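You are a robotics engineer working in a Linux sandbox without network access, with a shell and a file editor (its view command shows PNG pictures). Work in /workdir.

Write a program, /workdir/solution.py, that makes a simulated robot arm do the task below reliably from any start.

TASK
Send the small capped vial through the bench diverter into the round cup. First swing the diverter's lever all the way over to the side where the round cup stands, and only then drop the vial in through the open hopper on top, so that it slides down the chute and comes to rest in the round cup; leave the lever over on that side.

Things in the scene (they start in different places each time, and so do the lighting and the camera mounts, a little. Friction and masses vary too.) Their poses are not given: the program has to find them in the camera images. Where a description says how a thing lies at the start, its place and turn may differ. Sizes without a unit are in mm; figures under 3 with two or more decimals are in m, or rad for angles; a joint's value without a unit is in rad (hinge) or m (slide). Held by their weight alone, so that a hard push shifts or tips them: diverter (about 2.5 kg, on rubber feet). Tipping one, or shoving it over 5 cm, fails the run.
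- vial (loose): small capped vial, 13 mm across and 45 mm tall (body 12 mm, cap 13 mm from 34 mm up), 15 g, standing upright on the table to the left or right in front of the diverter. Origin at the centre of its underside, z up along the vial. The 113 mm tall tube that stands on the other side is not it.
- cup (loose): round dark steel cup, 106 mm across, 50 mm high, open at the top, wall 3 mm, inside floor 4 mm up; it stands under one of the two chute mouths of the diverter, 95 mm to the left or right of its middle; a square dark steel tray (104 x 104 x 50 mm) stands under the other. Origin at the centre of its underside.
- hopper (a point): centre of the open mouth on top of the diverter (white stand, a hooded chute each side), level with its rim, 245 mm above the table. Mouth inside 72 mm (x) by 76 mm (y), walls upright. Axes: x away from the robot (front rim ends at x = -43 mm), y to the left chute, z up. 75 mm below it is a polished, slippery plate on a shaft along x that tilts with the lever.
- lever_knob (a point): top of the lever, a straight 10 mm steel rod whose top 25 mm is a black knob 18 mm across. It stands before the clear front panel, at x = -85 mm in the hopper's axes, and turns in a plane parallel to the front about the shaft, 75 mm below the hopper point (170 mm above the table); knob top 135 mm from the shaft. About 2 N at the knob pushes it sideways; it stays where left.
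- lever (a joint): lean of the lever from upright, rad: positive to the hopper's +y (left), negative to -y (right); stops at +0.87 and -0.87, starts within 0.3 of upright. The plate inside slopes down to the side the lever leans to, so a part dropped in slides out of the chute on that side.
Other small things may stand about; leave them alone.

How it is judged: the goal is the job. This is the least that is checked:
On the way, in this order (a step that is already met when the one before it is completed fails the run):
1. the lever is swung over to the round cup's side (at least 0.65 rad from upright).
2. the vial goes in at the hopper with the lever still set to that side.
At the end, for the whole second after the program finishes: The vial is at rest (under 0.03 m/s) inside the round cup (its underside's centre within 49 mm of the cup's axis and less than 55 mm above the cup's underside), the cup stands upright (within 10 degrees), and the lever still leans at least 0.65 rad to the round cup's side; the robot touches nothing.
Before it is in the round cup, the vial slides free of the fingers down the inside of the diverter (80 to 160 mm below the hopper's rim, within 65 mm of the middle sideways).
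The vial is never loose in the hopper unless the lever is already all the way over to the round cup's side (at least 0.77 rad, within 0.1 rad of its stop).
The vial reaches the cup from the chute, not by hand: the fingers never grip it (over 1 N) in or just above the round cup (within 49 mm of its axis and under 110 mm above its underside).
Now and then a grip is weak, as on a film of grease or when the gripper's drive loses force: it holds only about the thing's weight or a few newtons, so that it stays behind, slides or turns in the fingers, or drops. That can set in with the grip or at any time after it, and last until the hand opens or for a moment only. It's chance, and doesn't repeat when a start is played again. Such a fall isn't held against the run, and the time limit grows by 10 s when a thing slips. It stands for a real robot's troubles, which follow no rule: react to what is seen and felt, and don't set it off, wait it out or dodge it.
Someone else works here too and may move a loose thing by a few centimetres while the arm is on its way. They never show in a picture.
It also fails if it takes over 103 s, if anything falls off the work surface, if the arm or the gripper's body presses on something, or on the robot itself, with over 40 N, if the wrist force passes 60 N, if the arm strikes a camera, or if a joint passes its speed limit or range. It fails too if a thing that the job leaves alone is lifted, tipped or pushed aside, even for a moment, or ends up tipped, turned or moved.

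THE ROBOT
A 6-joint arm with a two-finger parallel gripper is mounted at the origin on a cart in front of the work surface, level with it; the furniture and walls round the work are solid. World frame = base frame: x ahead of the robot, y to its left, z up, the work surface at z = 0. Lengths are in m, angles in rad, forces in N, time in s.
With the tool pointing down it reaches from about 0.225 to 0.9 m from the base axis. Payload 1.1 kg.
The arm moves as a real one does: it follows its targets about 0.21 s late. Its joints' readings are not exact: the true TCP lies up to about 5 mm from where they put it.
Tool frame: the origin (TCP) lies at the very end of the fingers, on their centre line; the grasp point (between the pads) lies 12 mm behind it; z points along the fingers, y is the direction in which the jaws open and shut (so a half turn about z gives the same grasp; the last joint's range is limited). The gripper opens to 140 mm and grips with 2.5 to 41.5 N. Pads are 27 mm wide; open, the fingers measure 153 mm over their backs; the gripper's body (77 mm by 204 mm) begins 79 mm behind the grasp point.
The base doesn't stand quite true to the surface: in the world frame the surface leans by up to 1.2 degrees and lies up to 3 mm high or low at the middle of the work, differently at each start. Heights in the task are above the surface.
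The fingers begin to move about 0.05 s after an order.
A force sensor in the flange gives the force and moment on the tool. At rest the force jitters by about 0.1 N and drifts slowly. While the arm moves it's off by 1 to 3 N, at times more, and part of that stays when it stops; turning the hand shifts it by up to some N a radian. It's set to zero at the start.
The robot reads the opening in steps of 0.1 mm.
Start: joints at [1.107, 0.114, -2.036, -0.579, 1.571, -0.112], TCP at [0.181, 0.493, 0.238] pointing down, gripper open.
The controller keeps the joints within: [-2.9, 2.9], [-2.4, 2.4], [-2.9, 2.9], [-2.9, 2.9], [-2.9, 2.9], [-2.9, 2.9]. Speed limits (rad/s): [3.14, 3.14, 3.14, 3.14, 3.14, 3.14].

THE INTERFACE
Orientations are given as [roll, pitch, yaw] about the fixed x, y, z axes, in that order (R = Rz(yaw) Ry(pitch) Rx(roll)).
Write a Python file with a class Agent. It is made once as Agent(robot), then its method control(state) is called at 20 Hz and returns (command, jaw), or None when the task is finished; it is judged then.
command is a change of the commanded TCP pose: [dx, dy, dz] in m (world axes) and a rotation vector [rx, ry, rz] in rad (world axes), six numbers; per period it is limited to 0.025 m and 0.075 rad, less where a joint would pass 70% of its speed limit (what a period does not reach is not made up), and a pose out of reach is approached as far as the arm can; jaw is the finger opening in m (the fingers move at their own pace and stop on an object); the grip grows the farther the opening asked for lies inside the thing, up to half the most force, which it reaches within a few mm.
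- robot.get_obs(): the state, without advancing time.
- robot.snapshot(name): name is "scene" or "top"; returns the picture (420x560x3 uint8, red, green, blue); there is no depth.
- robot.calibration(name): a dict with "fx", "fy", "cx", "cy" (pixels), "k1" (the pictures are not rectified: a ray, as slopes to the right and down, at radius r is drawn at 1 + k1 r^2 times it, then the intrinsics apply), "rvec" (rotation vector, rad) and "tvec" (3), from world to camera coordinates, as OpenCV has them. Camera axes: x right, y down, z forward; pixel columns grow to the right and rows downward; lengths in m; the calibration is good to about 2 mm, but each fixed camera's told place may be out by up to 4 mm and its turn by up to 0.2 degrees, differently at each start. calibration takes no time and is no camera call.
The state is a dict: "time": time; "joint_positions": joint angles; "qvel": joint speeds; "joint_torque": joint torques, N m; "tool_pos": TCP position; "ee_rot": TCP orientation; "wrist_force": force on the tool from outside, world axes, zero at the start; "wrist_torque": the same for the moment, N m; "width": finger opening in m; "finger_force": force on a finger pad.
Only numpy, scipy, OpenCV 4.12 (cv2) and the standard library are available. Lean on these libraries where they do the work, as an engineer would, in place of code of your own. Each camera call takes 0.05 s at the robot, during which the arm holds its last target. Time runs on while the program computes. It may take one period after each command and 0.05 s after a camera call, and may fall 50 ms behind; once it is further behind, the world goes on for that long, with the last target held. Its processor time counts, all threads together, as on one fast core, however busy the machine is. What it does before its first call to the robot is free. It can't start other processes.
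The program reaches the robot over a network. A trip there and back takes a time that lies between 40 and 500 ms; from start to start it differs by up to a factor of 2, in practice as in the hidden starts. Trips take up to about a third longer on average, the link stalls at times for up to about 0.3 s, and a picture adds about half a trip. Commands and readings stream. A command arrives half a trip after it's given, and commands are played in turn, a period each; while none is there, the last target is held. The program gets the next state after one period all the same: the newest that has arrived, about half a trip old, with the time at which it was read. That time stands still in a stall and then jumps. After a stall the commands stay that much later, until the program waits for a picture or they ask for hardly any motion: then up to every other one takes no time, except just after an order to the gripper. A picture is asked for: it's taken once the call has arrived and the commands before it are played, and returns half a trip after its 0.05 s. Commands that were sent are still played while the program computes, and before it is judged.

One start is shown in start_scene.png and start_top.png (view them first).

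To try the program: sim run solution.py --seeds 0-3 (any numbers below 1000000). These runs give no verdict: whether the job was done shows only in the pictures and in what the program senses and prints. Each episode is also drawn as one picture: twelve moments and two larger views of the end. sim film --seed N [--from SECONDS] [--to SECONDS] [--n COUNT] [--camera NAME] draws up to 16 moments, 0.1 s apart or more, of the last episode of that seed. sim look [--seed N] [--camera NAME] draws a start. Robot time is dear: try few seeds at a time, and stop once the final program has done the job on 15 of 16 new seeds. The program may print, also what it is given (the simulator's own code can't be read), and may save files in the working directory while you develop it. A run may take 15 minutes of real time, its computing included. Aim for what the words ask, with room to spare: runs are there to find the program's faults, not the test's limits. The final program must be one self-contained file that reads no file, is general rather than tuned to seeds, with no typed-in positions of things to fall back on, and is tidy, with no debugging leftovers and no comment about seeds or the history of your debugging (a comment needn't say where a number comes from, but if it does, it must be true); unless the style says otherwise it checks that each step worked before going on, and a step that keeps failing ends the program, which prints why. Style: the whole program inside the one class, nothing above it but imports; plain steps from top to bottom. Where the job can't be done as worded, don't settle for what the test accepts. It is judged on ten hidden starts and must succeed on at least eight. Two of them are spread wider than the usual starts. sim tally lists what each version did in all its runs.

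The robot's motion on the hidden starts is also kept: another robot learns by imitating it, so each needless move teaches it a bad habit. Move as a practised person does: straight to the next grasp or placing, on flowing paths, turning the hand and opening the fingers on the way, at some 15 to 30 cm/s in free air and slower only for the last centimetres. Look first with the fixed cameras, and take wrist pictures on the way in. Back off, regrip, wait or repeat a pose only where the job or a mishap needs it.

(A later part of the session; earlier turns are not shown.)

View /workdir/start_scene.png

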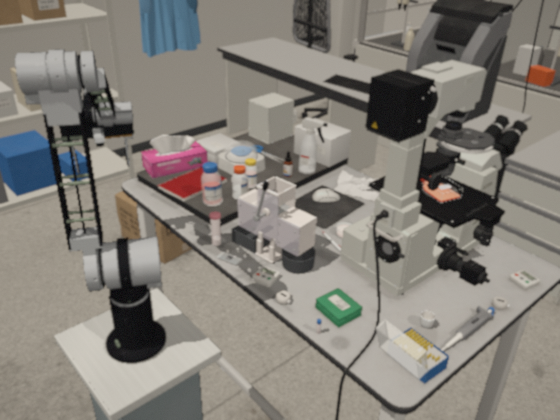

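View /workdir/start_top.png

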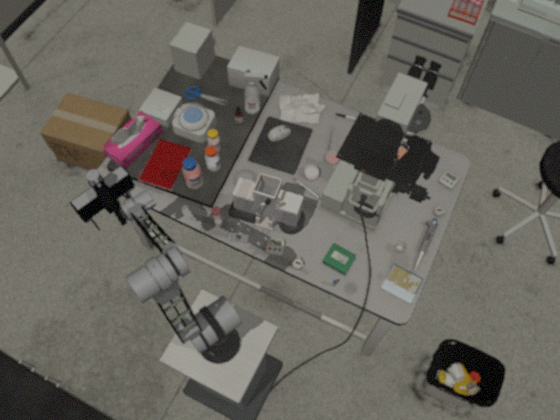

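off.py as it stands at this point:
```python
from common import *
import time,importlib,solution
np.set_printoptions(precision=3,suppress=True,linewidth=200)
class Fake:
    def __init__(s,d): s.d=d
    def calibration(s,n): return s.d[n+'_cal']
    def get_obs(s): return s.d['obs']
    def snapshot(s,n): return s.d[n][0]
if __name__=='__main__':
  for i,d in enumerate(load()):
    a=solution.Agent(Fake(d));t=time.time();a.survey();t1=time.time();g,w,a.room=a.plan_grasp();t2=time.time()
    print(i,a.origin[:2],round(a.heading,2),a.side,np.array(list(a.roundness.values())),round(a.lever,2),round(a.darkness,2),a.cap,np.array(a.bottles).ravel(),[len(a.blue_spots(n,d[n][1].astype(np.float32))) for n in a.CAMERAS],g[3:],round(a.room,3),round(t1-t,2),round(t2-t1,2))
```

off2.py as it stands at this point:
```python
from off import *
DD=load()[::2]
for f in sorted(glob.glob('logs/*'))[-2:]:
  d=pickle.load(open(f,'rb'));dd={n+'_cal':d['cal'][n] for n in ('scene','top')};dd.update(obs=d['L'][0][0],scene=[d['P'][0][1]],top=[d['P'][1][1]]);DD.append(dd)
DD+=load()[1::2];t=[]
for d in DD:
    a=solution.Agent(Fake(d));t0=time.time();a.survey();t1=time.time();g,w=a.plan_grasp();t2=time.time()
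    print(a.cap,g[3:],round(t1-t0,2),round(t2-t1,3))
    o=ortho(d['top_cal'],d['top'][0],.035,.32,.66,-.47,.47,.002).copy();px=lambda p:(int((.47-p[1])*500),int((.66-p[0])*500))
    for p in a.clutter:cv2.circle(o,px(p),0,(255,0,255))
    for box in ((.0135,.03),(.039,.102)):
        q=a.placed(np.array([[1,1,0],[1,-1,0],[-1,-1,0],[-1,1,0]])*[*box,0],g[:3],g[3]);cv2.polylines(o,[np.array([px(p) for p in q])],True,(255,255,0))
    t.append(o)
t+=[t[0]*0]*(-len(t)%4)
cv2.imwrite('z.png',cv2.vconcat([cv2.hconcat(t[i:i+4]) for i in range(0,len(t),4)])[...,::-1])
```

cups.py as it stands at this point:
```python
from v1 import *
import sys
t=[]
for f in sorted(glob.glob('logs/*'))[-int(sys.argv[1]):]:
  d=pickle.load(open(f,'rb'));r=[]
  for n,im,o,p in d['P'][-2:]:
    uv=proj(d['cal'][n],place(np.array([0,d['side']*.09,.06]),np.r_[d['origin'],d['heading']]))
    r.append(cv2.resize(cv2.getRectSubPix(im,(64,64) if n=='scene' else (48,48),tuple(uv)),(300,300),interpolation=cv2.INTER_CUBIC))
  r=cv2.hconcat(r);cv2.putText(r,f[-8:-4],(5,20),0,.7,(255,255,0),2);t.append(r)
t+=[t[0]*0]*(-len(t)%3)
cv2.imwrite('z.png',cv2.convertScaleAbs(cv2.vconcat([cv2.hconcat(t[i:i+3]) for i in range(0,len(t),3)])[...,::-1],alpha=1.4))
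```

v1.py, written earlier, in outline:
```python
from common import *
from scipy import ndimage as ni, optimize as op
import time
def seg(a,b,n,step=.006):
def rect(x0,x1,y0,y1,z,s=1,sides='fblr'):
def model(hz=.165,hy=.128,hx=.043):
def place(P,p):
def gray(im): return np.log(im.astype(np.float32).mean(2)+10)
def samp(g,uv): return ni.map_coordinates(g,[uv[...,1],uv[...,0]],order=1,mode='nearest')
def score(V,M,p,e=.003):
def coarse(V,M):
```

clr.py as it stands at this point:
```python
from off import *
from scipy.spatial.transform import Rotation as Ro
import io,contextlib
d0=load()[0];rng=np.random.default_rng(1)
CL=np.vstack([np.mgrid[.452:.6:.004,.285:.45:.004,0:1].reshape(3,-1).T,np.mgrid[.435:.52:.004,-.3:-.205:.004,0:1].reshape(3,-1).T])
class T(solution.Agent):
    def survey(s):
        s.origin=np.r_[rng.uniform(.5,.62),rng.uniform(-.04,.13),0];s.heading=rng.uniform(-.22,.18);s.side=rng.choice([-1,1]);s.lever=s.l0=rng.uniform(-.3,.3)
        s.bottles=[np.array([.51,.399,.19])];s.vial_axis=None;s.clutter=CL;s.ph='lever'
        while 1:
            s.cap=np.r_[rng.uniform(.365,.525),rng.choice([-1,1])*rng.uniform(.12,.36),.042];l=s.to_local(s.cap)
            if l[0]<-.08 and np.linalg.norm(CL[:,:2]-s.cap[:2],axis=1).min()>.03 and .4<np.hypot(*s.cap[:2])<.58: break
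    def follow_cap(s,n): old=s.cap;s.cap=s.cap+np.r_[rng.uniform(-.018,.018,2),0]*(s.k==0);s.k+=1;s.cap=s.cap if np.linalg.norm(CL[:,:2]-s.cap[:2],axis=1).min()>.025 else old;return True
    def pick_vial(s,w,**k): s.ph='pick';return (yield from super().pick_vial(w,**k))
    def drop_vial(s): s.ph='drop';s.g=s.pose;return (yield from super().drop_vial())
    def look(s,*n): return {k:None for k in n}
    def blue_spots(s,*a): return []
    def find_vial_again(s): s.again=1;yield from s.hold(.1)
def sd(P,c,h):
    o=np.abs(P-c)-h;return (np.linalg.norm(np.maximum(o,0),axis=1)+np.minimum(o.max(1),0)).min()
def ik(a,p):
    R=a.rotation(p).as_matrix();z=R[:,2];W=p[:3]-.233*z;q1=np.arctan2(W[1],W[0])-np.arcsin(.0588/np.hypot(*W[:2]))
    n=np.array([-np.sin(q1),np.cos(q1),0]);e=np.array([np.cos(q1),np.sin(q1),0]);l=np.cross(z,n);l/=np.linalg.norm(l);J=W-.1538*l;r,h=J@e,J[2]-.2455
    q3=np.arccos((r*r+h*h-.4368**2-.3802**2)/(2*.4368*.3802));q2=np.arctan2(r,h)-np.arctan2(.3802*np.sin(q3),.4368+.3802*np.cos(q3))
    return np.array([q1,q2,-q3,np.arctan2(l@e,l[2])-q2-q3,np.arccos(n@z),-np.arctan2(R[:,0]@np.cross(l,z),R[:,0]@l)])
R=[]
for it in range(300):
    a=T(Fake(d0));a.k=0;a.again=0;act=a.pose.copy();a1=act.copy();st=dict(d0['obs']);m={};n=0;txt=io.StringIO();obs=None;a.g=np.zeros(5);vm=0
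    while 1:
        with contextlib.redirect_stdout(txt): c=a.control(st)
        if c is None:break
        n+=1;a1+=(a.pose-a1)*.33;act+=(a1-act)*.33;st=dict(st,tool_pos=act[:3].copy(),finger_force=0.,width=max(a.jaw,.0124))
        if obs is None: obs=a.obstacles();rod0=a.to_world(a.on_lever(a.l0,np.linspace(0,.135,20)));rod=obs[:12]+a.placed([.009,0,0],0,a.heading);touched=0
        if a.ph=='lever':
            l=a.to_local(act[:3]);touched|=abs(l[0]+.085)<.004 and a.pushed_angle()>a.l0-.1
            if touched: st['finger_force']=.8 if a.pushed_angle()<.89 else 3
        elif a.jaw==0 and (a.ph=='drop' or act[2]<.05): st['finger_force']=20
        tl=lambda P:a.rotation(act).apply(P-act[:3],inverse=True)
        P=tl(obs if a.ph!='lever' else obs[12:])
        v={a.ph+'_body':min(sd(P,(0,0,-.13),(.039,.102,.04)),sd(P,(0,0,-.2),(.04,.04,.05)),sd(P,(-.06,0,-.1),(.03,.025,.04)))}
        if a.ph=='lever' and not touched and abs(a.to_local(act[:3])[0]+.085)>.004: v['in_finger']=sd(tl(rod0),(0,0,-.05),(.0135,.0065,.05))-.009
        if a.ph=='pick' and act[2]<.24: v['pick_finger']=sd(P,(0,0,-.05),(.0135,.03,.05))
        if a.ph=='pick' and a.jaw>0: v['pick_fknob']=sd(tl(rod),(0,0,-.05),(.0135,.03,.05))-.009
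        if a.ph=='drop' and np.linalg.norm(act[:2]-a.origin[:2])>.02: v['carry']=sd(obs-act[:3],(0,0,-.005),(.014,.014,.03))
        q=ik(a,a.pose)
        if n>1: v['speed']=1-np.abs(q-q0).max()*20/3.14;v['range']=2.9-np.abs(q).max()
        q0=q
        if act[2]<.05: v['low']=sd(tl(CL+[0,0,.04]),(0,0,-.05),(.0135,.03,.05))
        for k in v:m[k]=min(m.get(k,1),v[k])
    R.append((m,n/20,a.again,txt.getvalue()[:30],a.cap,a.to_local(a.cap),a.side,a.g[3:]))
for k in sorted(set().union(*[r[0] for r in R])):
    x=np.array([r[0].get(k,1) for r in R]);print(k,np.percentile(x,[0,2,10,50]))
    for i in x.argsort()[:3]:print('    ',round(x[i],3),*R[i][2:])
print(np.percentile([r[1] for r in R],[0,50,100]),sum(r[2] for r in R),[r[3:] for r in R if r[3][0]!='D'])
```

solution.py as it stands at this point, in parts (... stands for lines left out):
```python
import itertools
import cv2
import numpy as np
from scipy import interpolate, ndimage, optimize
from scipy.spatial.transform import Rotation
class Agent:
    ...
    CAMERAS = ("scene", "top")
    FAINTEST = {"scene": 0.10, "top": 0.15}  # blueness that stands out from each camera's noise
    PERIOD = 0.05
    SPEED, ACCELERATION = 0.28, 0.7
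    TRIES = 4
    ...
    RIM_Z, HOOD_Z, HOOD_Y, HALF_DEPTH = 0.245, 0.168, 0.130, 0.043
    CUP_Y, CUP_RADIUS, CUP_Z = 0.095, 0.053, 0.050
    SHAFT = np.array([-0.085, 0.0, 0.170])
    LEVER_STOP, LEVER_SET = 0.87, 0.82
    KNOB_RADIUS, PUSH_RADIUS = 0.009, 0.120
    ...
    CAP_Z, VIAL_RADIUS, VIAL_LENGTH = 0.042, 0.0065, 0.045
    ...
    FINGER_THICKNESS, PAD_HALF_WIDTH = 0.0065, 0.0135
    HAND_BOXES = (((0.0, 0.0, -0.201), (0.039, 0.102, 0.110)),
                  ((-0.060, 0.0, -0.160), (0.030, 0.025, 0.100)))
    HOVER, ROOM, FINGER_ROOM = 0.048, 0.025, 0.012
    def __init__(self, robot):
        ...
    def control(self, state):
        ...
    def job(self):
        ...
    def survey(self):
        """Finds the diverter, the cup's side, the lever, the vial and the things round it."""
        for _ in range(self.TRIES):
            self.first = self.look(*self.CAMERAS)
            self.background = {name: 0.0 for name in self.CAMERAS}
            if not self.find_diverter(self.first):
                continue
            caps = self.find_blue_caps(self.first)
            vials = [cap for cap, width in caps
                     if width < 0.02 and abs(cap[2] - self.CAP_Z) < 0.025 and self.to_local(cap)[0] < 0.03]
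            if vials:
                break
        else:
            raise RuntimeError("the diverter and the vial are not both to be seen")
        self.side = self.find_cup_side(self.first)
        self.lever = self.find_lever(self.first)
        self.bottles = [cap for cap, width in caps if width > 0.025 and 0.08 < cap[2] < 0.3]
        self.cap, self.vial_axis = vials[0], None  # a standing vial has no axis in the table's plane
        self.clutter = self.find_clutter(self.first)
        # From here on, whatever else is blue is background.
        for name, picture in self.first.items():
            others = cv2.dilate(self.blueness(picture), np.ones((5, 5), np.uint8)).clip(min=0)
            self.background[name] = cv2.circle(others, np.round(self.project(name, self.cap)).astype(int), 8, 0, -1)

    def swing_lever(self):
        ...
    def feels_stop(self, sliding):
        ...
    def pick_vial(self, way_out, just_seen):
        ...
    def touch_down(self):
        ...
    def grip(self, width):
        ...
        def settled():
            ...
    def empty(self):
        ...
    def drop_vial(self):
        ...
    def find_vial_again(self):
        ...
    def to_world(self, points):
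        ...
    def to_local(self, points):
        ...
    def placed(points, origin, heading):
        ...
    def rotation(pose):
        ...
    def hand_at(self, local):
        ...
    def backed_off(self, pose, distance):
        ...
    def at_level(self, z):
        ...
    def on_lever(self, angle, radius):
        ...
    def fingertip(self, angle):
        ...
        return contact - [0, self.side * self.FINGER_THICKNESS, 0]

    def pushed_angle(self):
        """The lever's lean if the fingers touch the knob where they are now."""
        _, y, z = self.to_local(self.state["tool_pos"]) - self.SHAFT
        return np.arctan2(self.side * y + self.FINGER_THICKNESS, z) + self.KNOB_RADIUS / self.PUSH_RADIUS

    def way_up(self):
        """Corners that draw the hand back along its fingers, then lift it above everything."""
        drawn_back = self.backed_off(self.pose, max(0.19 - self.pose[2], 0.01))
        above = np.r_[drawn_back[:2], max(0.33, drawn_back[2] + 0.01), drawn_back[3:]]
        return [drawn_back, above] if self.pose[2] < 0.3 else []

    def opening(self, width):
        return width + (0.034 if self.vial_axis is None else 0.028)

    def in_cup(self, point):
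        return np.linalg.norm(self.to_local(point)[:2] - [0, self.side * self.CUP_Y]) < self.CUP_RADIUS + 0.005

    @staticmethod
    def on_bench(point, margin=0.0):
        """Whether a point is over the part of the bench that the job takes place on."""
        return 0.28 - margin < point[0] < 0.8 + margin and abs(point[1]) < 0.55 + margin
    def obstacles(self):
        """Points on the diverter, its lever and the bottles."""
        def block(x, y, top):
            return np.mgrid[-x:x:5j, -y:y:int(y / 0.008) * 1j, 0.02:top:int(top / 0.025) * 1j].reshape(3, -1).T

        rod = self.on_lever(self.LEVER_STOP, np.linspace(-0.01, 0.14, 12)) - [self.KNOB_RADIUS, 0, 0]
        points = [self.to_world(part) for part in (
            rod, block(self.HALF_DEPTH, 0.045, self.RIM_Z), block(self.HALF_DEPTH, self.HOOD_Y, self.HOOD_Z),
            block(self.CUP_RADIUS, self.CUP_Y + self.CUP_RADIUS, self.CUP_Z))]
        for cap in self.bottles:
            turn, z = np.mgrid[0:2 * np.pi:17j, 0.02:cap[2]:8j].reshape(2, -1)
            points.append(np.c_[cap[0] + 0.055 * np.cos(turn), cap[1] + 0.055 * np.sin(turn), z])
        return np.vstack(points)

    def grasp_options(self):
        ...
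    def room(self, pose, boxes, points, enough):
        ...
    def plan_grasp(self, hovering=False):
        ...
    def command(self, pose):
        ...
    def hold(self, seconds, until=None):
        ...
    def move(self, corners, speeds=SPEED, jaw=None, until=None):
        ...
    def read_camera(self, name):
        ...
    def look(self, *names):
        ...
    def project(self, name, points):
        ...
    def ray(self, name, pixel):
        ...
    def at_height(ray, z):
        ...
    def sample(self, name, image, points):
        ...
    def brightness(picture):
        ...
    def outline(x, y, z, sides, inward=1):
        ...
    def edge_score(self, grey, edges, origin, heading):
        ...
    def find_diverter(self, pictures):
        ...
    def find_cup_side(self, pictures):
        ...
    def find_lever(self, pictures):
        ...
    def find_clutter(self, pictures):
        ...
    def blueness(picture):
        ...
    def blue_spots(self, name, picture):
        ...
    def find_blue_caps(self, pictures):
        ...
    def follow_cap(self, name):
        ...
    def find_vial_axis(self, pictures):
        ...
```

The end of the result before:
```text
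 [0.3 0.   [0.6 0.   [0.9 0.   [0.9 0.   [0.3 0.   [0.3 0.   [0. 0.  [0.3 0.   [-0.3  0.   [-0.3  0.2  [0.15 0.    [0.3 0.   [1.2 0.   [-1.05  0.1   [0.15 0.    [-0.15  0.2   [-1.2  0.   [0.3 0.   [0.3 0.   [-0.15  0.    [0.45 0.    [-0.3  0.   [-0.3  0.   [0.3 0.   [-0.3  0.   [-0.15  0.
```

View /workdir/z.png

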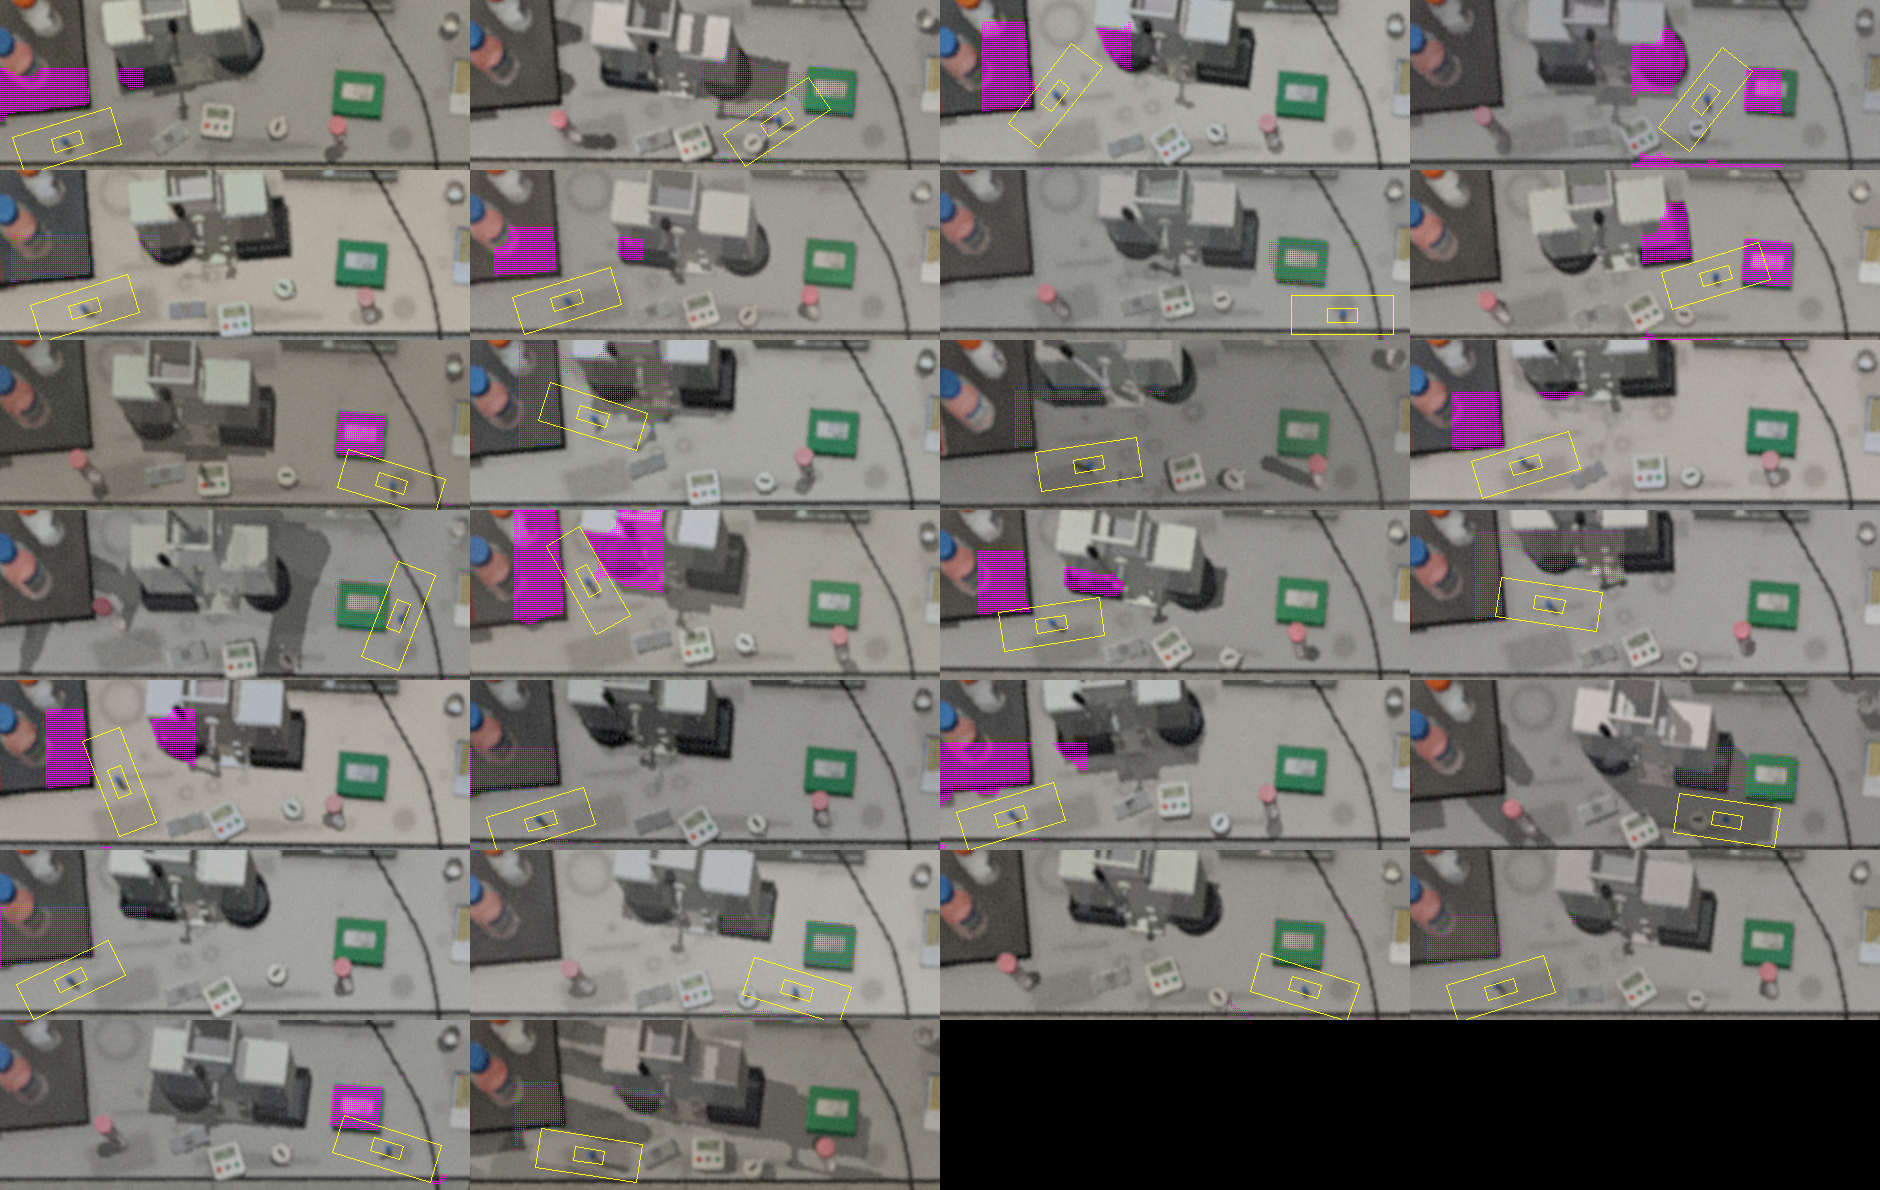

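```bash
cd /workdir; python3 - <<'E'
from off import *
for d in load():
    a=solution.Agent(Fake(d));a.survey();a.background={n:0. for n in a.CAMERAS};t=time.time()
    c=a.find_blue_caps({n:np.ascontiguousarray(p[...,::-1]) for n,p in a.first.items()})
    print(round(time.time()-t,2),*[np.r_[p,w] for p,w in c if .025<w and .08<p[2]<.25])
E
```

```text
0.03 [0.609 0.368 0.158 0.034] [0.69  0.408 0.145 0.03 ] [ 0.456 -0.508  0.115  0.031] [ 0.385 -0.214  0.108  0.029] [0.508 0.387 0.128 0.034]
0.03 [0.614 0.367 0.165 0.034] [0.696 0.407 0.153 0.031] [0.514 0.388 0.131 0.034] [ 0.39  -0.245  0.1    0.03 ]
0.04 [0.611 0.369 0.164 0.034] [0.693 0.409 0.153 0.031] [0.512 0.39  0.131 0.034] [0.385 0.262 0.115 0.03 ]
0.04 [0.603 0.362 0.16  0.033] [0.685 0.403 0.15  0.031] [ 0.477 -0.501  0.087  0.04 ] [0.503 0.381 0.125 0.035] [ 0.391 -0.2    0.103  0.029]
0.03 [0.605 0.366 0.158 0.034] [0.687 0.406 0.144 0.032] [ 0.389 -0.19   0.105  0.029]
0.04 [0.606 0.361 0.163 0.033] [0.689 0.402 0.151 0.031] [ 0.388 -0.205  0.096  0.028]
0.04 [0.613 0.369 0.16  0.034] [0.695 0.41  0.147 0.031] [0.402 0.299 0.109 0.032]
0.04 [0.611 0.368 0.164 0.034] [0.693 0.41  0.153 0.031] [ 0.39  -0.235  0.098  0.029]
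0.04 [0.61  0.364 0.159 0.034] [0.692 0.405 0.146 0.031] [ 0.384 -0.264  0.103  0.029]
0.04 [0.612 0.369 0.158 0.034] [0.694 0.409 0.145 0.031] [ 0.402 -0.188  0.106  0.028]
0.04 [0.615 0.371 0.162 0.034] [0.697 0.411 0.149 0.031] [ 0.386 -0.214  0.107  0.03 ]
0.04 [0.598 0.363 0.154 0.033] [0.68  0.404 0.142 0.031] [0.373 0.239 0.105 0.032] [0.499 0.384 0.121 0.034]
0.04 [0.613 0.366 0.16  0.034] [0.694 0.407 0.147 0.031] [0.512 0.385 0.129 0.034] [0.382 0.228 0.115 0.03 ]
0.04 [0.61  0.369 0.155 0.034] [0.693 0.41  0.144 0.032] [0.512 0.388 0.121 0.035] [ 0.395 -0.222  0.105  0.029]
0.04 [0.603 0.373 0.159 0.032] [0.685 0.413 0.148 0.031] [ 0.462 -0.505  0.108  0.031] [0.371 0.288 0.109 0.03 ] [0.504 0.391 0.126 0.033]
0.03 [0.606 0.363 0.165 0.033] [0.689 0.404 0.153 0.031] [0.391 0.238 0.111 0.031]
0.04 [0.607 0.368 0.162 0.034] [0.355 0.242 0.222 0.025] [0.69  0.41  0.151 0.03 ] [0.507 0.387 0.131 0.034] [0.394 0.288 0.109 0.032]
0.04 [0.609 0.369 0.161 0.033] [0.366 0.262 0.21  0.025] [0.691 0.409 0.151 0.031] [0.51  0.389 0.126 0.035] [0.404 0.305 0.107 0.032]
0.04 [0.61  0.367 0.158 0.034] [0.693 0.408 0.144 0.031] [ 0.402 -0.199  0.103  0.028]
0.04 [0.602 0.366 0.162 0.032] [0.685 0.408 0.151 0.031] [ 0.451 -0.509  0.11   0.031] [ 0.382 -0.258  0.106  0.029] [0.503 0.386 0.128 0.034]
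0.03 [0.606 0.366 0.156 0.033] [0.688 0.404 0.145 0.031] [ 0.385 -0.284  0.109  0.03 ] [0.504 0.385 0.123 0.032]
0.03 [0.619 0.38  0.156 0.034] [0.702 0.42  0.142 0.031] [ 0.468 -0.504  0.115  0.031] [0.424 0.242 0.107 0.031]
0.04 [0.605 0.36  0.158 0.034] [0.689 0.402 0.143 0.032] [ 0.384 -0.259  0.114  0.029]
0.04 [0.612 0.37  0.157 0.034] [0.694 0.41  0.145 0.032] [ 0.463 -0.51   0.112  0.03 ] [0.513 0.389 0.123 0.034] [ 0.377 -0.241  0.106  0.031]
```

```bash
cd /workdir; python3 - <<'E'
s=open('solution.py').read()
s=s.replace('''        self.bottles = [cap for cap, width in caps if width > 0.025 and 0.08 < cap[2] < 0.3]
''','''        # With red and blue swapped, the same search finds the bottles with orange or yellow caps.
        caps += self.find_blue_caps({name: picture[..., ::-1] for name, picture in self.first.items()})
        self.bottles = [(cap, 1.35 * width) for cap, width in caps if width > 0.028 and 0.135 < cap[2] < 0.25]
''').replace("for cap in self.bottles:","for cap, radius in self.bottles:").replace("0.055 * np.cos(turn), cap[1] + 0.055 *","radius * np.cos(turn), cap[1] + radius *").replace("0.02:cap[2]:8j","0.02:cap[2] + 0.01:8j")
open('solution.py','w').write(s)
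c=open('clr.py').read().replace("[np.array([.51,.399,.19])]","[(np.array([.51,.399,.19]),.055),(np.array([.609,.367,.16]),.046)]");open('clr.py','w').write(c)
E
python3 off2.py | cut -d']' -f2 | tr '\n' ' '; python3 clr.py | grep -v '^    '; cat solution.py tail.py > dev.py; for r in 106 100 5 16; do sim run dev.py --seeds $r | grep -v -e drawn -e '1 run'; done; python3 cups.py 4
```

View /workdir/z.png

```text
 [0.3 0.   [0.6 0.   [0.9 0.   [0.9 0.   [0.3 0.   [0.3 0.   [0. 0.  [0.3 0.   [-0.3  0.   [-0.3  0.2  [0.15 0.    [0.3 0.   [1.2 0.   [0.15 0.6   [0.15 0.    [-0.15  0.2   [-1.2  0.   [0.3 0.   [0.3 0.   [-0.15  0.    [0.45 0.    [-0.3  0.   [-0.3  0.   [0.3 0.   [-0.3  0.   [-0.15  0.   carry [0.004 0.011 0.022 0.036]
drop_body [0.011 0.018 0.024 0.039]
in_finger [0.009 0.011 0.013 0.017]
lever_body [0.097 0.097 0.097 0.097]
low [0.005 0.012 0.015 0.041]
pick_body [0.012 0.015 0.023 0.034]
pick_finger [0.01  0.018 0.042 0.073]
pick_fknob [0.016 0.022 0.027 0.038]
range [0.149 0.203 0.334 0.513]
speed [0.513 0.559 0.612 0.683]
[ 7.7 12.9 15. ] 1 [('Giving up: there is no room fo', array([0.485, 0.178, 0.042]), array([-0.066,  0.068,  0.042]), np.int64(-1), array([0., 0.]))]
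seed 106: ran (25.0 s, 0.29 s of it while the program computed)
  peaks (forces smoothed over 0.04 s; joint_speed as a share of its limit): {'wrist_N': 25.72, 'joint_speed': 0.38}
  printed:
    logs/r_1799221099438.pkl
    0.00 lever -0.21
    0.00 div [0.521 0.042 0.   ] -0.02 side -1 lever -0.21 vial [ 0.447 -0.327  0.035] [-0.065 -0.371  0.035]
    7.89 stop at 0.925 1.34
    7.89 grasp [ 0.447 -0.327  0.035] None (array([ 0.447, -0.327,  0.024,  1.2  ,  0.   ]), 0.013)
    13.38 grip True 0.0125 20.7
    Done: the vial was let go in the hopper and is not on the bench; the cup's wall may hide it.
    18.56 end
    22.01 lever 0.9
seed 100: ran (24.31 s, 0.32 s of it while the program computed)
  peaks (forces smoothed over 0.04 s; joint_speed as a share of its limit): {'wrist_N': 11.62, 'joint_speed': 0.38}
  printed:
    logs/r_1799221118542.pkl
    0.00 lever -0.09
    0.00 div [0.581 0.078 0.   ] -0.15 side 1 lever -0.09 vial [0.518 0.234 0.044] [-0.086  0.145  0.044]
    7.11 stop at 0.905 1.36
    7.11 grasp [0.518 0.234 0.044] None (array([0.525, 0.235, 0.03 , 0.15 , 0.6  ]), 0.013)
    12.18 grip True 0.0124 20.7
    Done: the vial was let go in the hopper and is not on the bench; the cup's wall may hide it.
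    18.01 end
    21.73 lever 0.87
seed 5: ran (23.9 s, 0.38 s of it while the program computed)
  peaks (forces smoothed over 0.04 s; joint_speed as a share of its limit): {'wrist_N': 16.1, 'joint_speed': 0.4}
  printed:
    logs/r_1799221139888.pkl
    0.00 lever 0.2
    0.00 div [0.555 0.01  0.   ] -0.07 side 1 lever 0.2 vial [0.455 0.23  0.047] [-0.115  0.212  0.047]
    7.21 stop at 0.878 2.47
    7.21 grasp [0.455 0.23  0.047] None (array([ 0.455,  0.23 ,  0.03 , -1.2  ,  0.   ]), 0.013)
    12.17 grip True 0.0124 20.8
    Done: the vial was let go in the hopper and is not on the bench; the cup's wall may hide it.
    16.92 end
    20.88 lever 0.86
seed 16: ran (22.94 s, 0.33 s of it while the program computed)
  peaks (forces smoothed over 0.04 s; joint_speed as a share of its limit): {'wrist_N': 9.35, 'joint_speed': 0.23}; upsets: ['vial was moved 20 mm at 6.0 s']
  printed:
    logs/r_1799221160519.pkl
    0.00 lever 0.1
    0.00 div [0.598 0.098 0.   ] -0.05 side 1 lever 0.1 vial [0.504 0.225 0.043] [-0.099  0.122  0.043]
    6.56 stop at 0.867 1.4
    6.56 grasp [0.504 0.225 0.043] None (array([ 0.507,  0.224,  0.028, -0.3  ,  0.2  ]), 0.013)
    8.57 grasp [0.524 0.22  0.043] None (array([ 0.529,  0.22 ,  0.029, -0.15 ,  0.4  ]), 0.013)
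    11.52 grip True 0.0124 20.8
    Done: the vial is in the round cup.
    16.48 end
    20.25 lever 0.88
```

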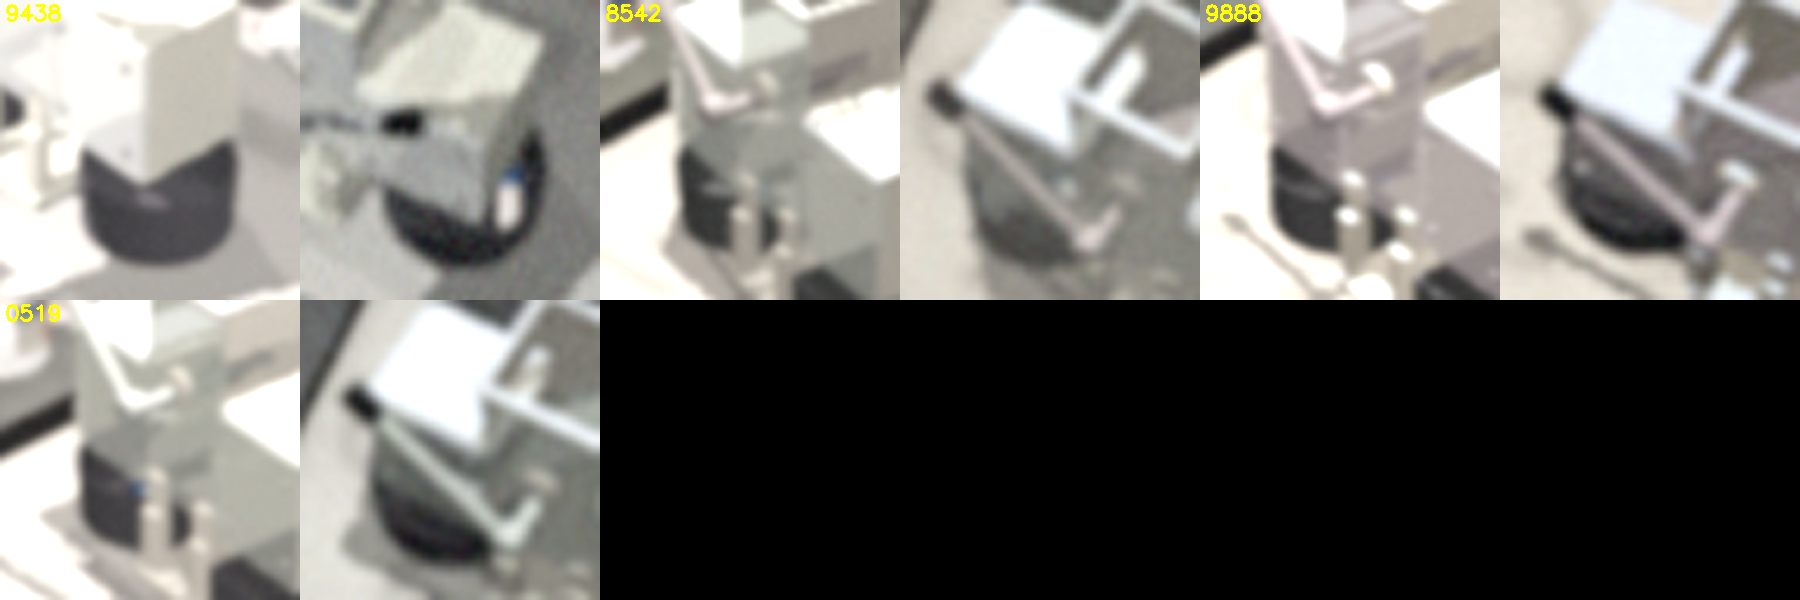

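```bash
cd /workdir; cat > cups.py <<'E'
from v1 import *
import sys
t=[]
for f in sorted(glob.glob('logs/*'))[-int(sys.argv[1]):]:
  d=pickle.load(open(f,'rb'));r=[]
  for (n,im,o,p),f0 in zip(d['P'][-2:],d['P'][:2]):
    uv=proj(d['cal'][n],place(np.array([0,d['side']*.09,.06]),np.r_[d['origin'],d['heading']]))
    df=np.clip(128+5*cv2.GaussianBlur(im.astype(np.float32)-f0[1],(0,0),.8),0,255).astype(np.uint8)
    for x in(im,df): r.append(cv2.resize(cv2.getRectSubPix(x,(70,70) if n=='scene' else (54,54),tuple(uv)),(240,240),interpolation=cv2.INTER_CUBIC))
  r=cv2.hconcat(r);cv2.putText(r,f[-8:-4],(5,20),0,.7,(255,255,0),2);t.append(r)
t+=[t[0]*0]*(-len(t)%2)
cv2.imwrite('z.png',cv2.vconcat([cv2.hconcat(t[i:i+2]) for i in range(0,len(t),2)])[...,::-1])
E
python3 cups.py 4; python3 - <<'E'
import pickle,glob,numpy as np
np.set_printoptions(precision=3,suppress=True)
d=pickle.load(open(glob.glob('logs/*9438.pkl')[0],'rb'))
for s,p,j in d['L'][::4]:
    if 7.6<s['time']<15.5: print('%.2f'%s['time'],s['tool_pos'],s['wrist_force'].round(0),'%.1f'%s['finger_force'])
E
```

View /workdir/z.png

```text
7.70 [ 0.435 -0.039  0.251] [ 4. -2.  3.] 0.8
7.94 [ 0.435 -0.04   0.249] [ 3. -1.  5.] 2.0
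8.17 [ 0.435 -0.042  0.249] [-0. -1. 10.] 4.0
8.36 [ 0.436 -0.044  0.248] [-3. -2. 13.] 5.1
8.55 [ 0.436 -0.045  0.247] [-2. -3. 14.] 5.1
8.67 [ 0.436 -0.046  0.247] [-2. -3. 13.] 4.9
8.82 [ 0.434 -0.044  0.248] [ 7. -1.  2.] 1.5
9.12 [ 0.402 -0.038  0.258] [ 4. -3.  1.] 0.0
9.32 [ 0.384 -0.046  0.261] [ 4. -1.  0.] 0.0
9.56 [ 0.376 -0.077  0.259] [ 3. -1.  1.] 0.0
9.74 [ 0.38  -0.109  0.257] [ 4. -0. -0.] 0.0
9.94 [ 0.389 -0.147  0.254] [ 3. -2.  0.] 0.0
10.16 [ 0.401 -0.187  0.252] [ 3.  0. -0.] 0.0
10.32 [ 0.411 -0.218  0.249] [1. 0. 0.] 0.0
10.49 [ 0.421 -0.249  0.244] [ 1. -1.  0.] 0.0
10.75 [ 0.437 -0.295  0.23 ] [ 2. -1.  0.] 0.0
10.94 [ 0.444 -0.317  0.212] [ 1. -1.  0.] 0.0
12.11 [ 0.448 -0.326  0.074] [0. 0. 1.] 0.0
12.31 [ 0.448 -0.326  0.073] [ 0. -0.  0.] 0.0
12.52 [ 0.448 -0.326  0.072] [ 0. -0.  1.] 0.0
12.70 [ 0.448 -0.327  0.068] [ 1. -0.  1.] 0.0
12.82 [ 0.448 -0.327  0.057] [-0.  0.  1.] 0.0
13.09 [ 0.448 -0.326  0.031] [ 1. -0.  0.] 0.0
13.30 [ 0.448 -0.327  0.026] [ 1. -0.  1.] 0.0
13.49 [ 0.448 -0.327  0.026] [0. 0. 3.] 20.8
13.69 [ 0.449 -0.327  0.026] [-1.  0.  5.] 20.8
13.91 [ 0.449 -0.327  0.026] [-1.  0.  6.] 20.8
14.12 [ 0.447 -0.326  0.029] [ 1. -1. -1.] 20.7
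14.30 [ 0.447 -0.325  0.054] [ 1. -1. -1.] 20.7
14.50 [ 0.448 -0.326  0.102] [-0. -1. -1.] 20.7
14.69 [ 0.448 -0.326  0.154] [-1. -1.  1.] 20.7
14.90 [ 0.449 -0.327  0.212] [-1. -1.  2.] 20.7
15.03 [ 0.449 -0.326  0.246] [ 0. -0. -0.] 20.7
15.25 [ 0.451 -0.314  0.285] [ 0. -1.  0.] 20.7
```

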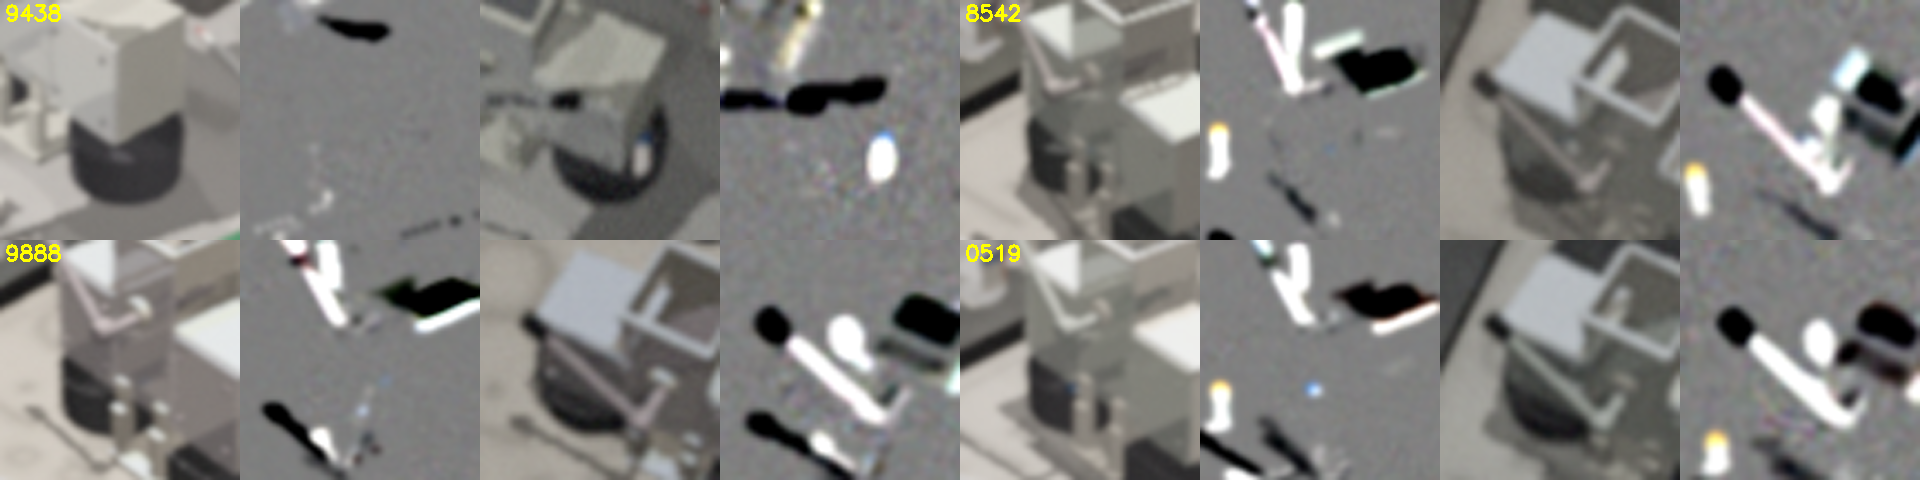

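```bash
cd /workdir; python3 - <<'E'
import pickle,glob,numpy as np
np.set_printoptions(precision=3,suppress=True)
d=pickle.load(open(glob.glob('logs/*9438.pkl')[0],'rb'))
W=np.array([np.linalg.norm(s['wrist_force']) for s,p,j in d['L']]);i=W.argmax()
for s,p,j in d['L'][i-8:i+8]: print('%.2f'%s['time'],s['tool_pos'],p,s['wrist_force'].round(0),'%.1f'%s['finger_force'])
print([(round(s['time'],1),round(w)) for (s,p,j),w in zip(d['L'],W) if w>7])
E
sim film --seed 106 --from 10.9 --to 12 --n 6 --camera scene
```

```text
15.53 [ 0.459 -0.259  0.313] [ 0.496 -0.084  0.334  1.2    0.   ] [ -1.  -4. -12.] 20.7
15.57 [ 0.46  -0.246  0.314] [ 0.499 -0.07   0.333  1.2    0.   ] [ -1.  -4. -16.] 20.7
15.62 [ 0.461 -0.232  0.315] [ 0.502 -0.057  0.333  1.2    0.   ] [  0.  -6. -19.] 20.7
15.67 [ 0.463 -0.221  0.315] [ 0.504 -0.043  0.332  1.2    0.   ] [ -1.  -7. -20.] 20.7
15.70 [ 0.464 -0.212  0.316] [ 0.507 -0.03   0.331  1.2    0.   ] [ -1.  -6. -22.] 20.7
15.75 [ 0.466 -0.199  0.316] [ 0.51  -0.017  0.329  1.2    0.   ] [ -2.  -6. -22.] 20.7
15.80 [ 0.468 -0.185  0.317] [ 0.512 -0.004  0.327  1.2    0.   ] [ -0.  -6. -24.] 20.7
15.85 [ 0.47  -0.171  0.317] [0.515 0.008 0.325 1.2   0.   ] [ -1.  -7. -24.] 20.7
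15.90 [ 0.473 -0.158  0.317] [0.517 0.019 0.322 1.2   0.   ] [ -1.  -6. -24.] 20.7
15.95 [ 0.478 -0.145  0.322] [0.518 0.028 0.318 1.2   0.   ] [-1. -1.  1.] 20.7
16.00 [ 0.486 -0.133  0.329] [0.52  0.035 0.314 1.2   0.   ] [ 1. -0.  2.] 20.7
16.04 [ 0.489 -0.122  0.333] [0.521 0.039 0.31  1.2   0.   ] [ 1. -1.  1.] 20.7
16.04 [ 0.489 -0.122  0.333] [0.521 0.041 0.306 1.2   0.   ] [ 1. -1.  1.] 20.7
16.05 [ 0.49  -0.12   0.333] [0.521 0.042 0.301 1.2   0.   ] [ 1. -1.  2.] 20.7
16.10 [ 0.493 -0.106  0.334] [0.521 0.042 0.295 1.2   0.   ] [ 1. -2. -1.] 20.7
16.15 [ 0.495 -0.092  0.335] [0.521 0.042 0.287 1.2   0.   ] [ 1. -1. -1.] 20.7
[(8.0, 8), (8.1, 9), (8.2, 10), (8.2, 11), (8.3, 12), (8.3, 13), (8.4, 14), (8.4, 15), (8.5, 14), (8.5, 16), (8.6, 14), (8.6, 16), (8.7, 14), (8.7, 14), (8.7, 14), (8.7, 14), (8.7, 13), (8.8, 9), (8.8, 7), (15.5, 9), (15.5, 12), (15.6, 16), (15.6, 20), (15.7, 21), (15.7, 23), (15.8, 23), (15.8, 25), (15.8, 25), (15.9, 25)]
picture: /workdir/pics/part_2_106.png
```

```bash
cd /workdir; python3 - <<'E'
from off import *
D=load();rows=[]
for n in('scene','top'):
  r=[]
  for z in (.48,.54,.6,.64):
    a=np.mean([ortho(d[n+'_cal'],d[n][0],z,.4,.8,-.45,0,.001) for d in D],0)
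    a=(255*(a/255)**.55).astype(np.uint8).copy();a[::50,::4]=(255,0,0);a[::4,::50]=(255,0,0);r.append(a)
  rows.append(cv2.hconcat(r))
cv2.imwrite('z.png',cv2.vconcat(rows)[...,::-1])
E
```

View /workdir/z.png

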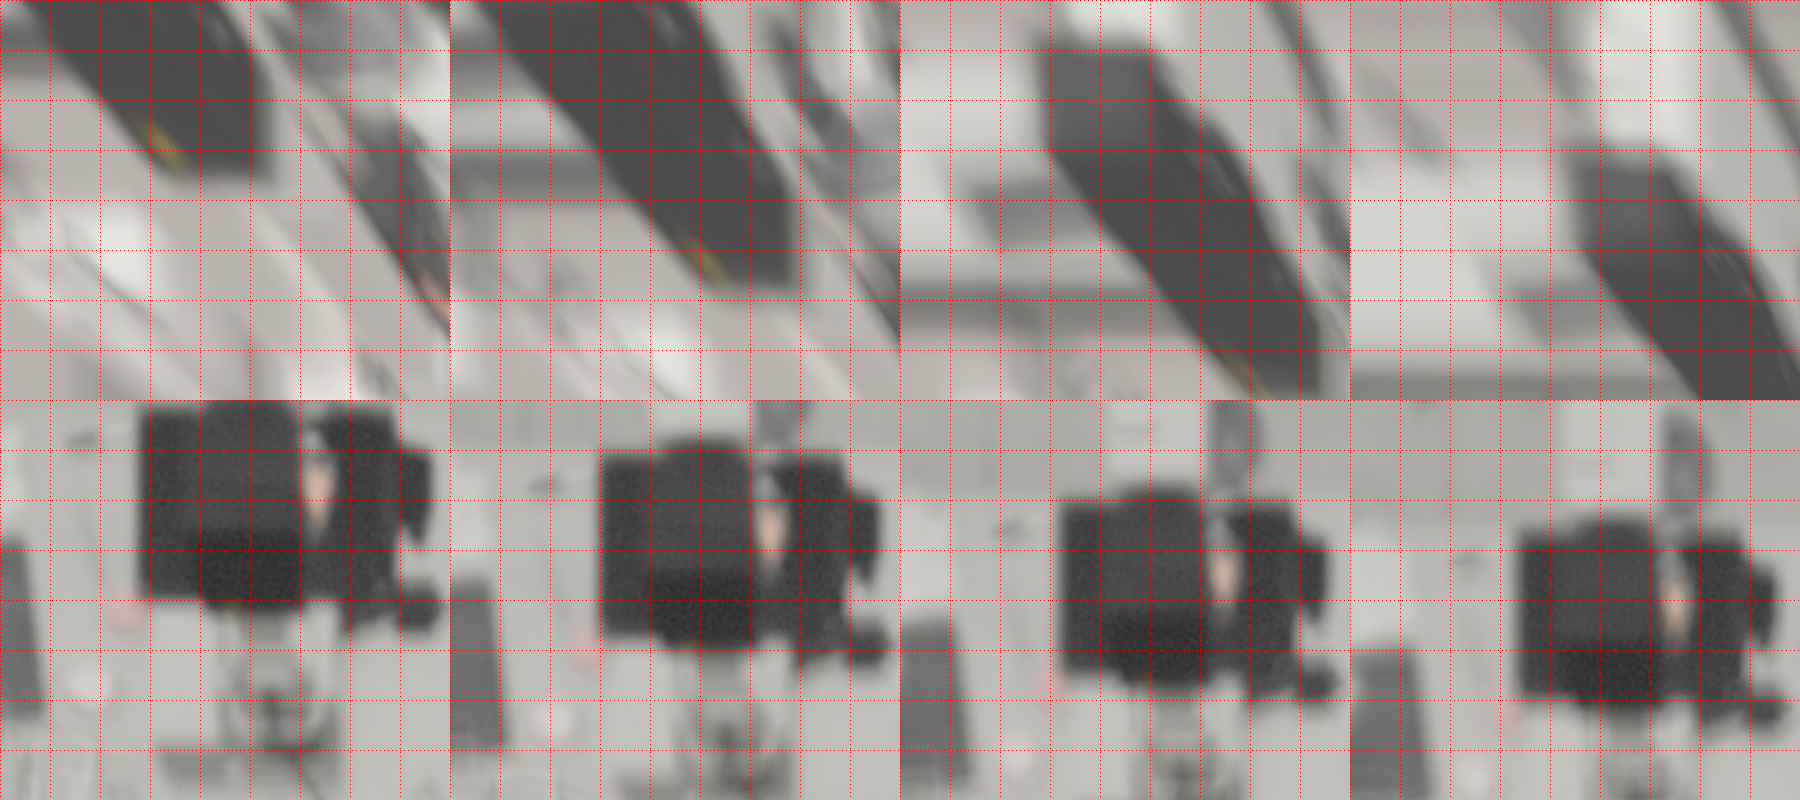

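```bash
cd /workdir; python3 - <<'E'
s=open('solution.py').read()
a=s.index('    def way_up');b=s.index('    def opening')
s=s[:a]+'''    def way_up(self):
        """Corners that draw the hand back along its fingers and up to the front of the hopper.

        It reaches full height only near the middle, since equipment overhangs the bench's side.
        """
        drawn_back = self.backed_off(self.pose, max(0.19 - self.pose[2], 0))
        x, y, _ = self.to_local(drawn_back[:3])
        front = np.r_[self.to_world([min(x, -0.13), 0.25 * y, 0.33]), self.pose[3:]]
        return [drawn_back, np.r_[drawn_back[:2], 0.26, drawn_back[3:]], front] if self.pose[2] < 0.2 else [front]

'''+s[b:]
open('solution.py','w').write(s)
c=open('clr.py').read()
c=c.replace("        q=ik(a","        M=tl(MH);v['scope_'+a.ph]=min(sd(M,(0,0,-.14),(.039,.102,.05)),sd(M,(0,0,-.24),(.04,.04,.06)))\n        q=ik(a").replace("class T(","MH=np.mgrid[.57:.68:8j,-.31:-.2:8j,.505:.625:6j].reshape(3,-1).T\nclass T(").replace("(0,0,-.13),(.039,.102,.04)","(0,0,-.14),(.039,.102,.05)").replace("rng.uniform(-.04,.13)","rng.uniform(-.05,.13)")
open('clr.py','w').write(c)
E
python3 clr.py | sed 's/Done: the vial was let go in t//'
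```

```text
carry [-0.001  0.004  0.013  0.039]
     -0.001 0  [ 0.507 -0.159  0.042] [-0.077 -0.173  0.042] -1 [0.9 0.1]
     0.001 0  [ 0.507 -0.169  0.042] [-0.088 -0.197  0.042] -1 [1.35 0.  ]
     0.002 0  [0.461 0.191 0.042] [-0.09   0.205  0.042] 1 [-1.05  0.  ]
drop_body [0.012 0.017 0.025 0.039]
     0.012 0  [ 0.437 -0.142  0.042] [-0.074 -0.146  0.042] -1 [0.  0.4]
     0.013 0  [0.47  0.158 0.042] [-0.08   0.122  0.042] 1 [-0.3  0.4]
     0.015 0  [0.49  0.228 0.042] [-0.103  0.186  0.042] 1 [-0.15  0.2 ]
in_finger [0.009 0.01  0.012 0.017]
     0.009 0  [0.376 0.209 0.042] [-0.189  0.167  0.042] 1 [0. 0.]
     0.009 0  [0.38  0.343 0.042] [-0.122  0.263  0.042] 1 [0.45 0.  ]
     0.009 0  [ 0.444 -0.327  0.042] [-0.101 -0.307  0.042] 1 [-1.65  0.  ]
lever_body [0.097 0.097 0.097 0.097]
     0.097 0  [ 0.496 -0.174  0.042] [-0.08  -0.301  0.042] -1 [-1.35  0.  ]
     0.097 0  [ 0.463 -0.152  0.042] [-0.107 -0.208  0.042] -1 [0.75 0.  ]
     0.097 0  [0.372 0.208 0.042] [-0.184  0.085  0.042] -1 [0.15 0.  ]
low [0.005 0.012 0.015 0.041]
     0.005 0  [0.458 0.248 0.042] [-0.088  0.151  0.042] 1 [0.15 0.5 ]
     0.009 0  [0.472 0.246 0.042] [-0.086  0.133  0.042] 1 [0.  0.6]
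     0.01 0  [ 0.416 -0.172  0.042] [-0.124 -0.181  0.042] -1 [0.45 0.  ]
pick_body [0.012 0.018 0.024 0.034]
     0.012 0  [0.536 0.218 0.042] [-0.084  0.13   0.042] -1 [0.  0.2]
     0.013 0  [0.372 0.179 0.042] [-0.15   0.111  0.042] -1 [-0.3  0. ]
     0.014 0  [ 0.437 -0.142  0.042] [-0.074 -0.146  0.042] -1 [0.  0.4]
pick_finger [0.01  0.018 0.04  0.074]
     0.01 0  [ 0.437 -0.142  0.042] [-0.074 -0.146  0.042] -1 [0.  0.4]
     0.013 0  [0.478 0.187 0.042] [-0.08   0.126  0.042] -1 [0.  0.2]
     0.014 0  [0.47  0.158 0.042] [-0.08   0.122  0.042] 1 [-0.3  0.4]
pick_fknob [0.013 0.022 0.027 0.038]
     0.013 0  [0.46  0.24  0.042] [-0.096  0.225  0.042] 1 [1.2 0. ]
     0.018 0  [0.473 0.253 0.042] [-0.112  0.215  0.042] 1 [1.35 0.  ]
     0.02 0  [ 0.432 -0.146  0.042] [-0.146 -0.152  0.042] -1 [0.45 0.  ]
range [0.146 0.19  0.334 0.513]
     0.146 0  [0.389 0.144 0.042] [-0.121  0.023  0.042] -1 [-0.15  0.4 ]
     0.157 0  [0.404 0.129 0.042] [-0.116  0.019  0.042] 1 [-0.15  0.4 ]
     0.166 0  [ 0.426 -0.151  0.042] [-0.08  -0.144  0.042] -1 [-0.15  0.4 ]
scope_drop [0.012 0.029 0.056 0.117]
     0.012 0  [ 0.466 -0.326  0.042] [-0.096 -0.336  0.042] 1 [-1.5  0. ]
     0.013 0  [ 0.448 -0.349  0.042] [-0.103 -0.358  0.042] 1 [-1.5  0. ]
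     0.017 0  [ 0.459 -0.348  0.042] [-0.182 -0.293  0.042] -1 [-1.35  0.  ]
scope_lever [0.027 0.042 0.069 0.119]
     0.027 0  [0.382 0.209 0.042] [-0.185  0.268  0.042] 1 [0.3 0. ]
     0.03 0  [0.445 0.161 0.042] [-0.146  0.223  0.042] -1 [0.15 0.  ]
     0.032 0  [0.457 0.138 0.042] [-0.114  0.188  0.042] 1 [-0.6  0. ]
scope_pick [0.029 0.047 0.072 0.136]
     0.029 0  [0.445 0.161 0.042] [-0.146  0.223  0.042] -1 [0.15 0.  ]
     0.033 0  [ 0.505 -0.145  0.042] [-0.119 -0.135  0.042] 1 [0. 0.]
     0.035 0  [ 0.476 -0.128  0.042] [-0.131 -0.087  0.042] -1 [0.15 0.2 ]
speed [0.513 0.563 0.612 0.683]
     0.513 0  [0.437 0.16  0.042] [-0.104  0.032  0.042] 1 [0.  0.5]
     0.548 0  [0.404 0.129 0.042] [-0.116  0.019  0.042] 1 [-0.15  0.4 ]
     0.551 0  [0.433 0.235 0.042] [-0.15   0.09   0.042] 1 [0.3 0.5]
[ 7.7 13.  15.1] 1 [('Giving up: there is no room fo', array([0.485, 0.178, 0.042]), array([-0.066,  0.069,  0.042]), np.int64(-1), array([0., 0.]))]
```

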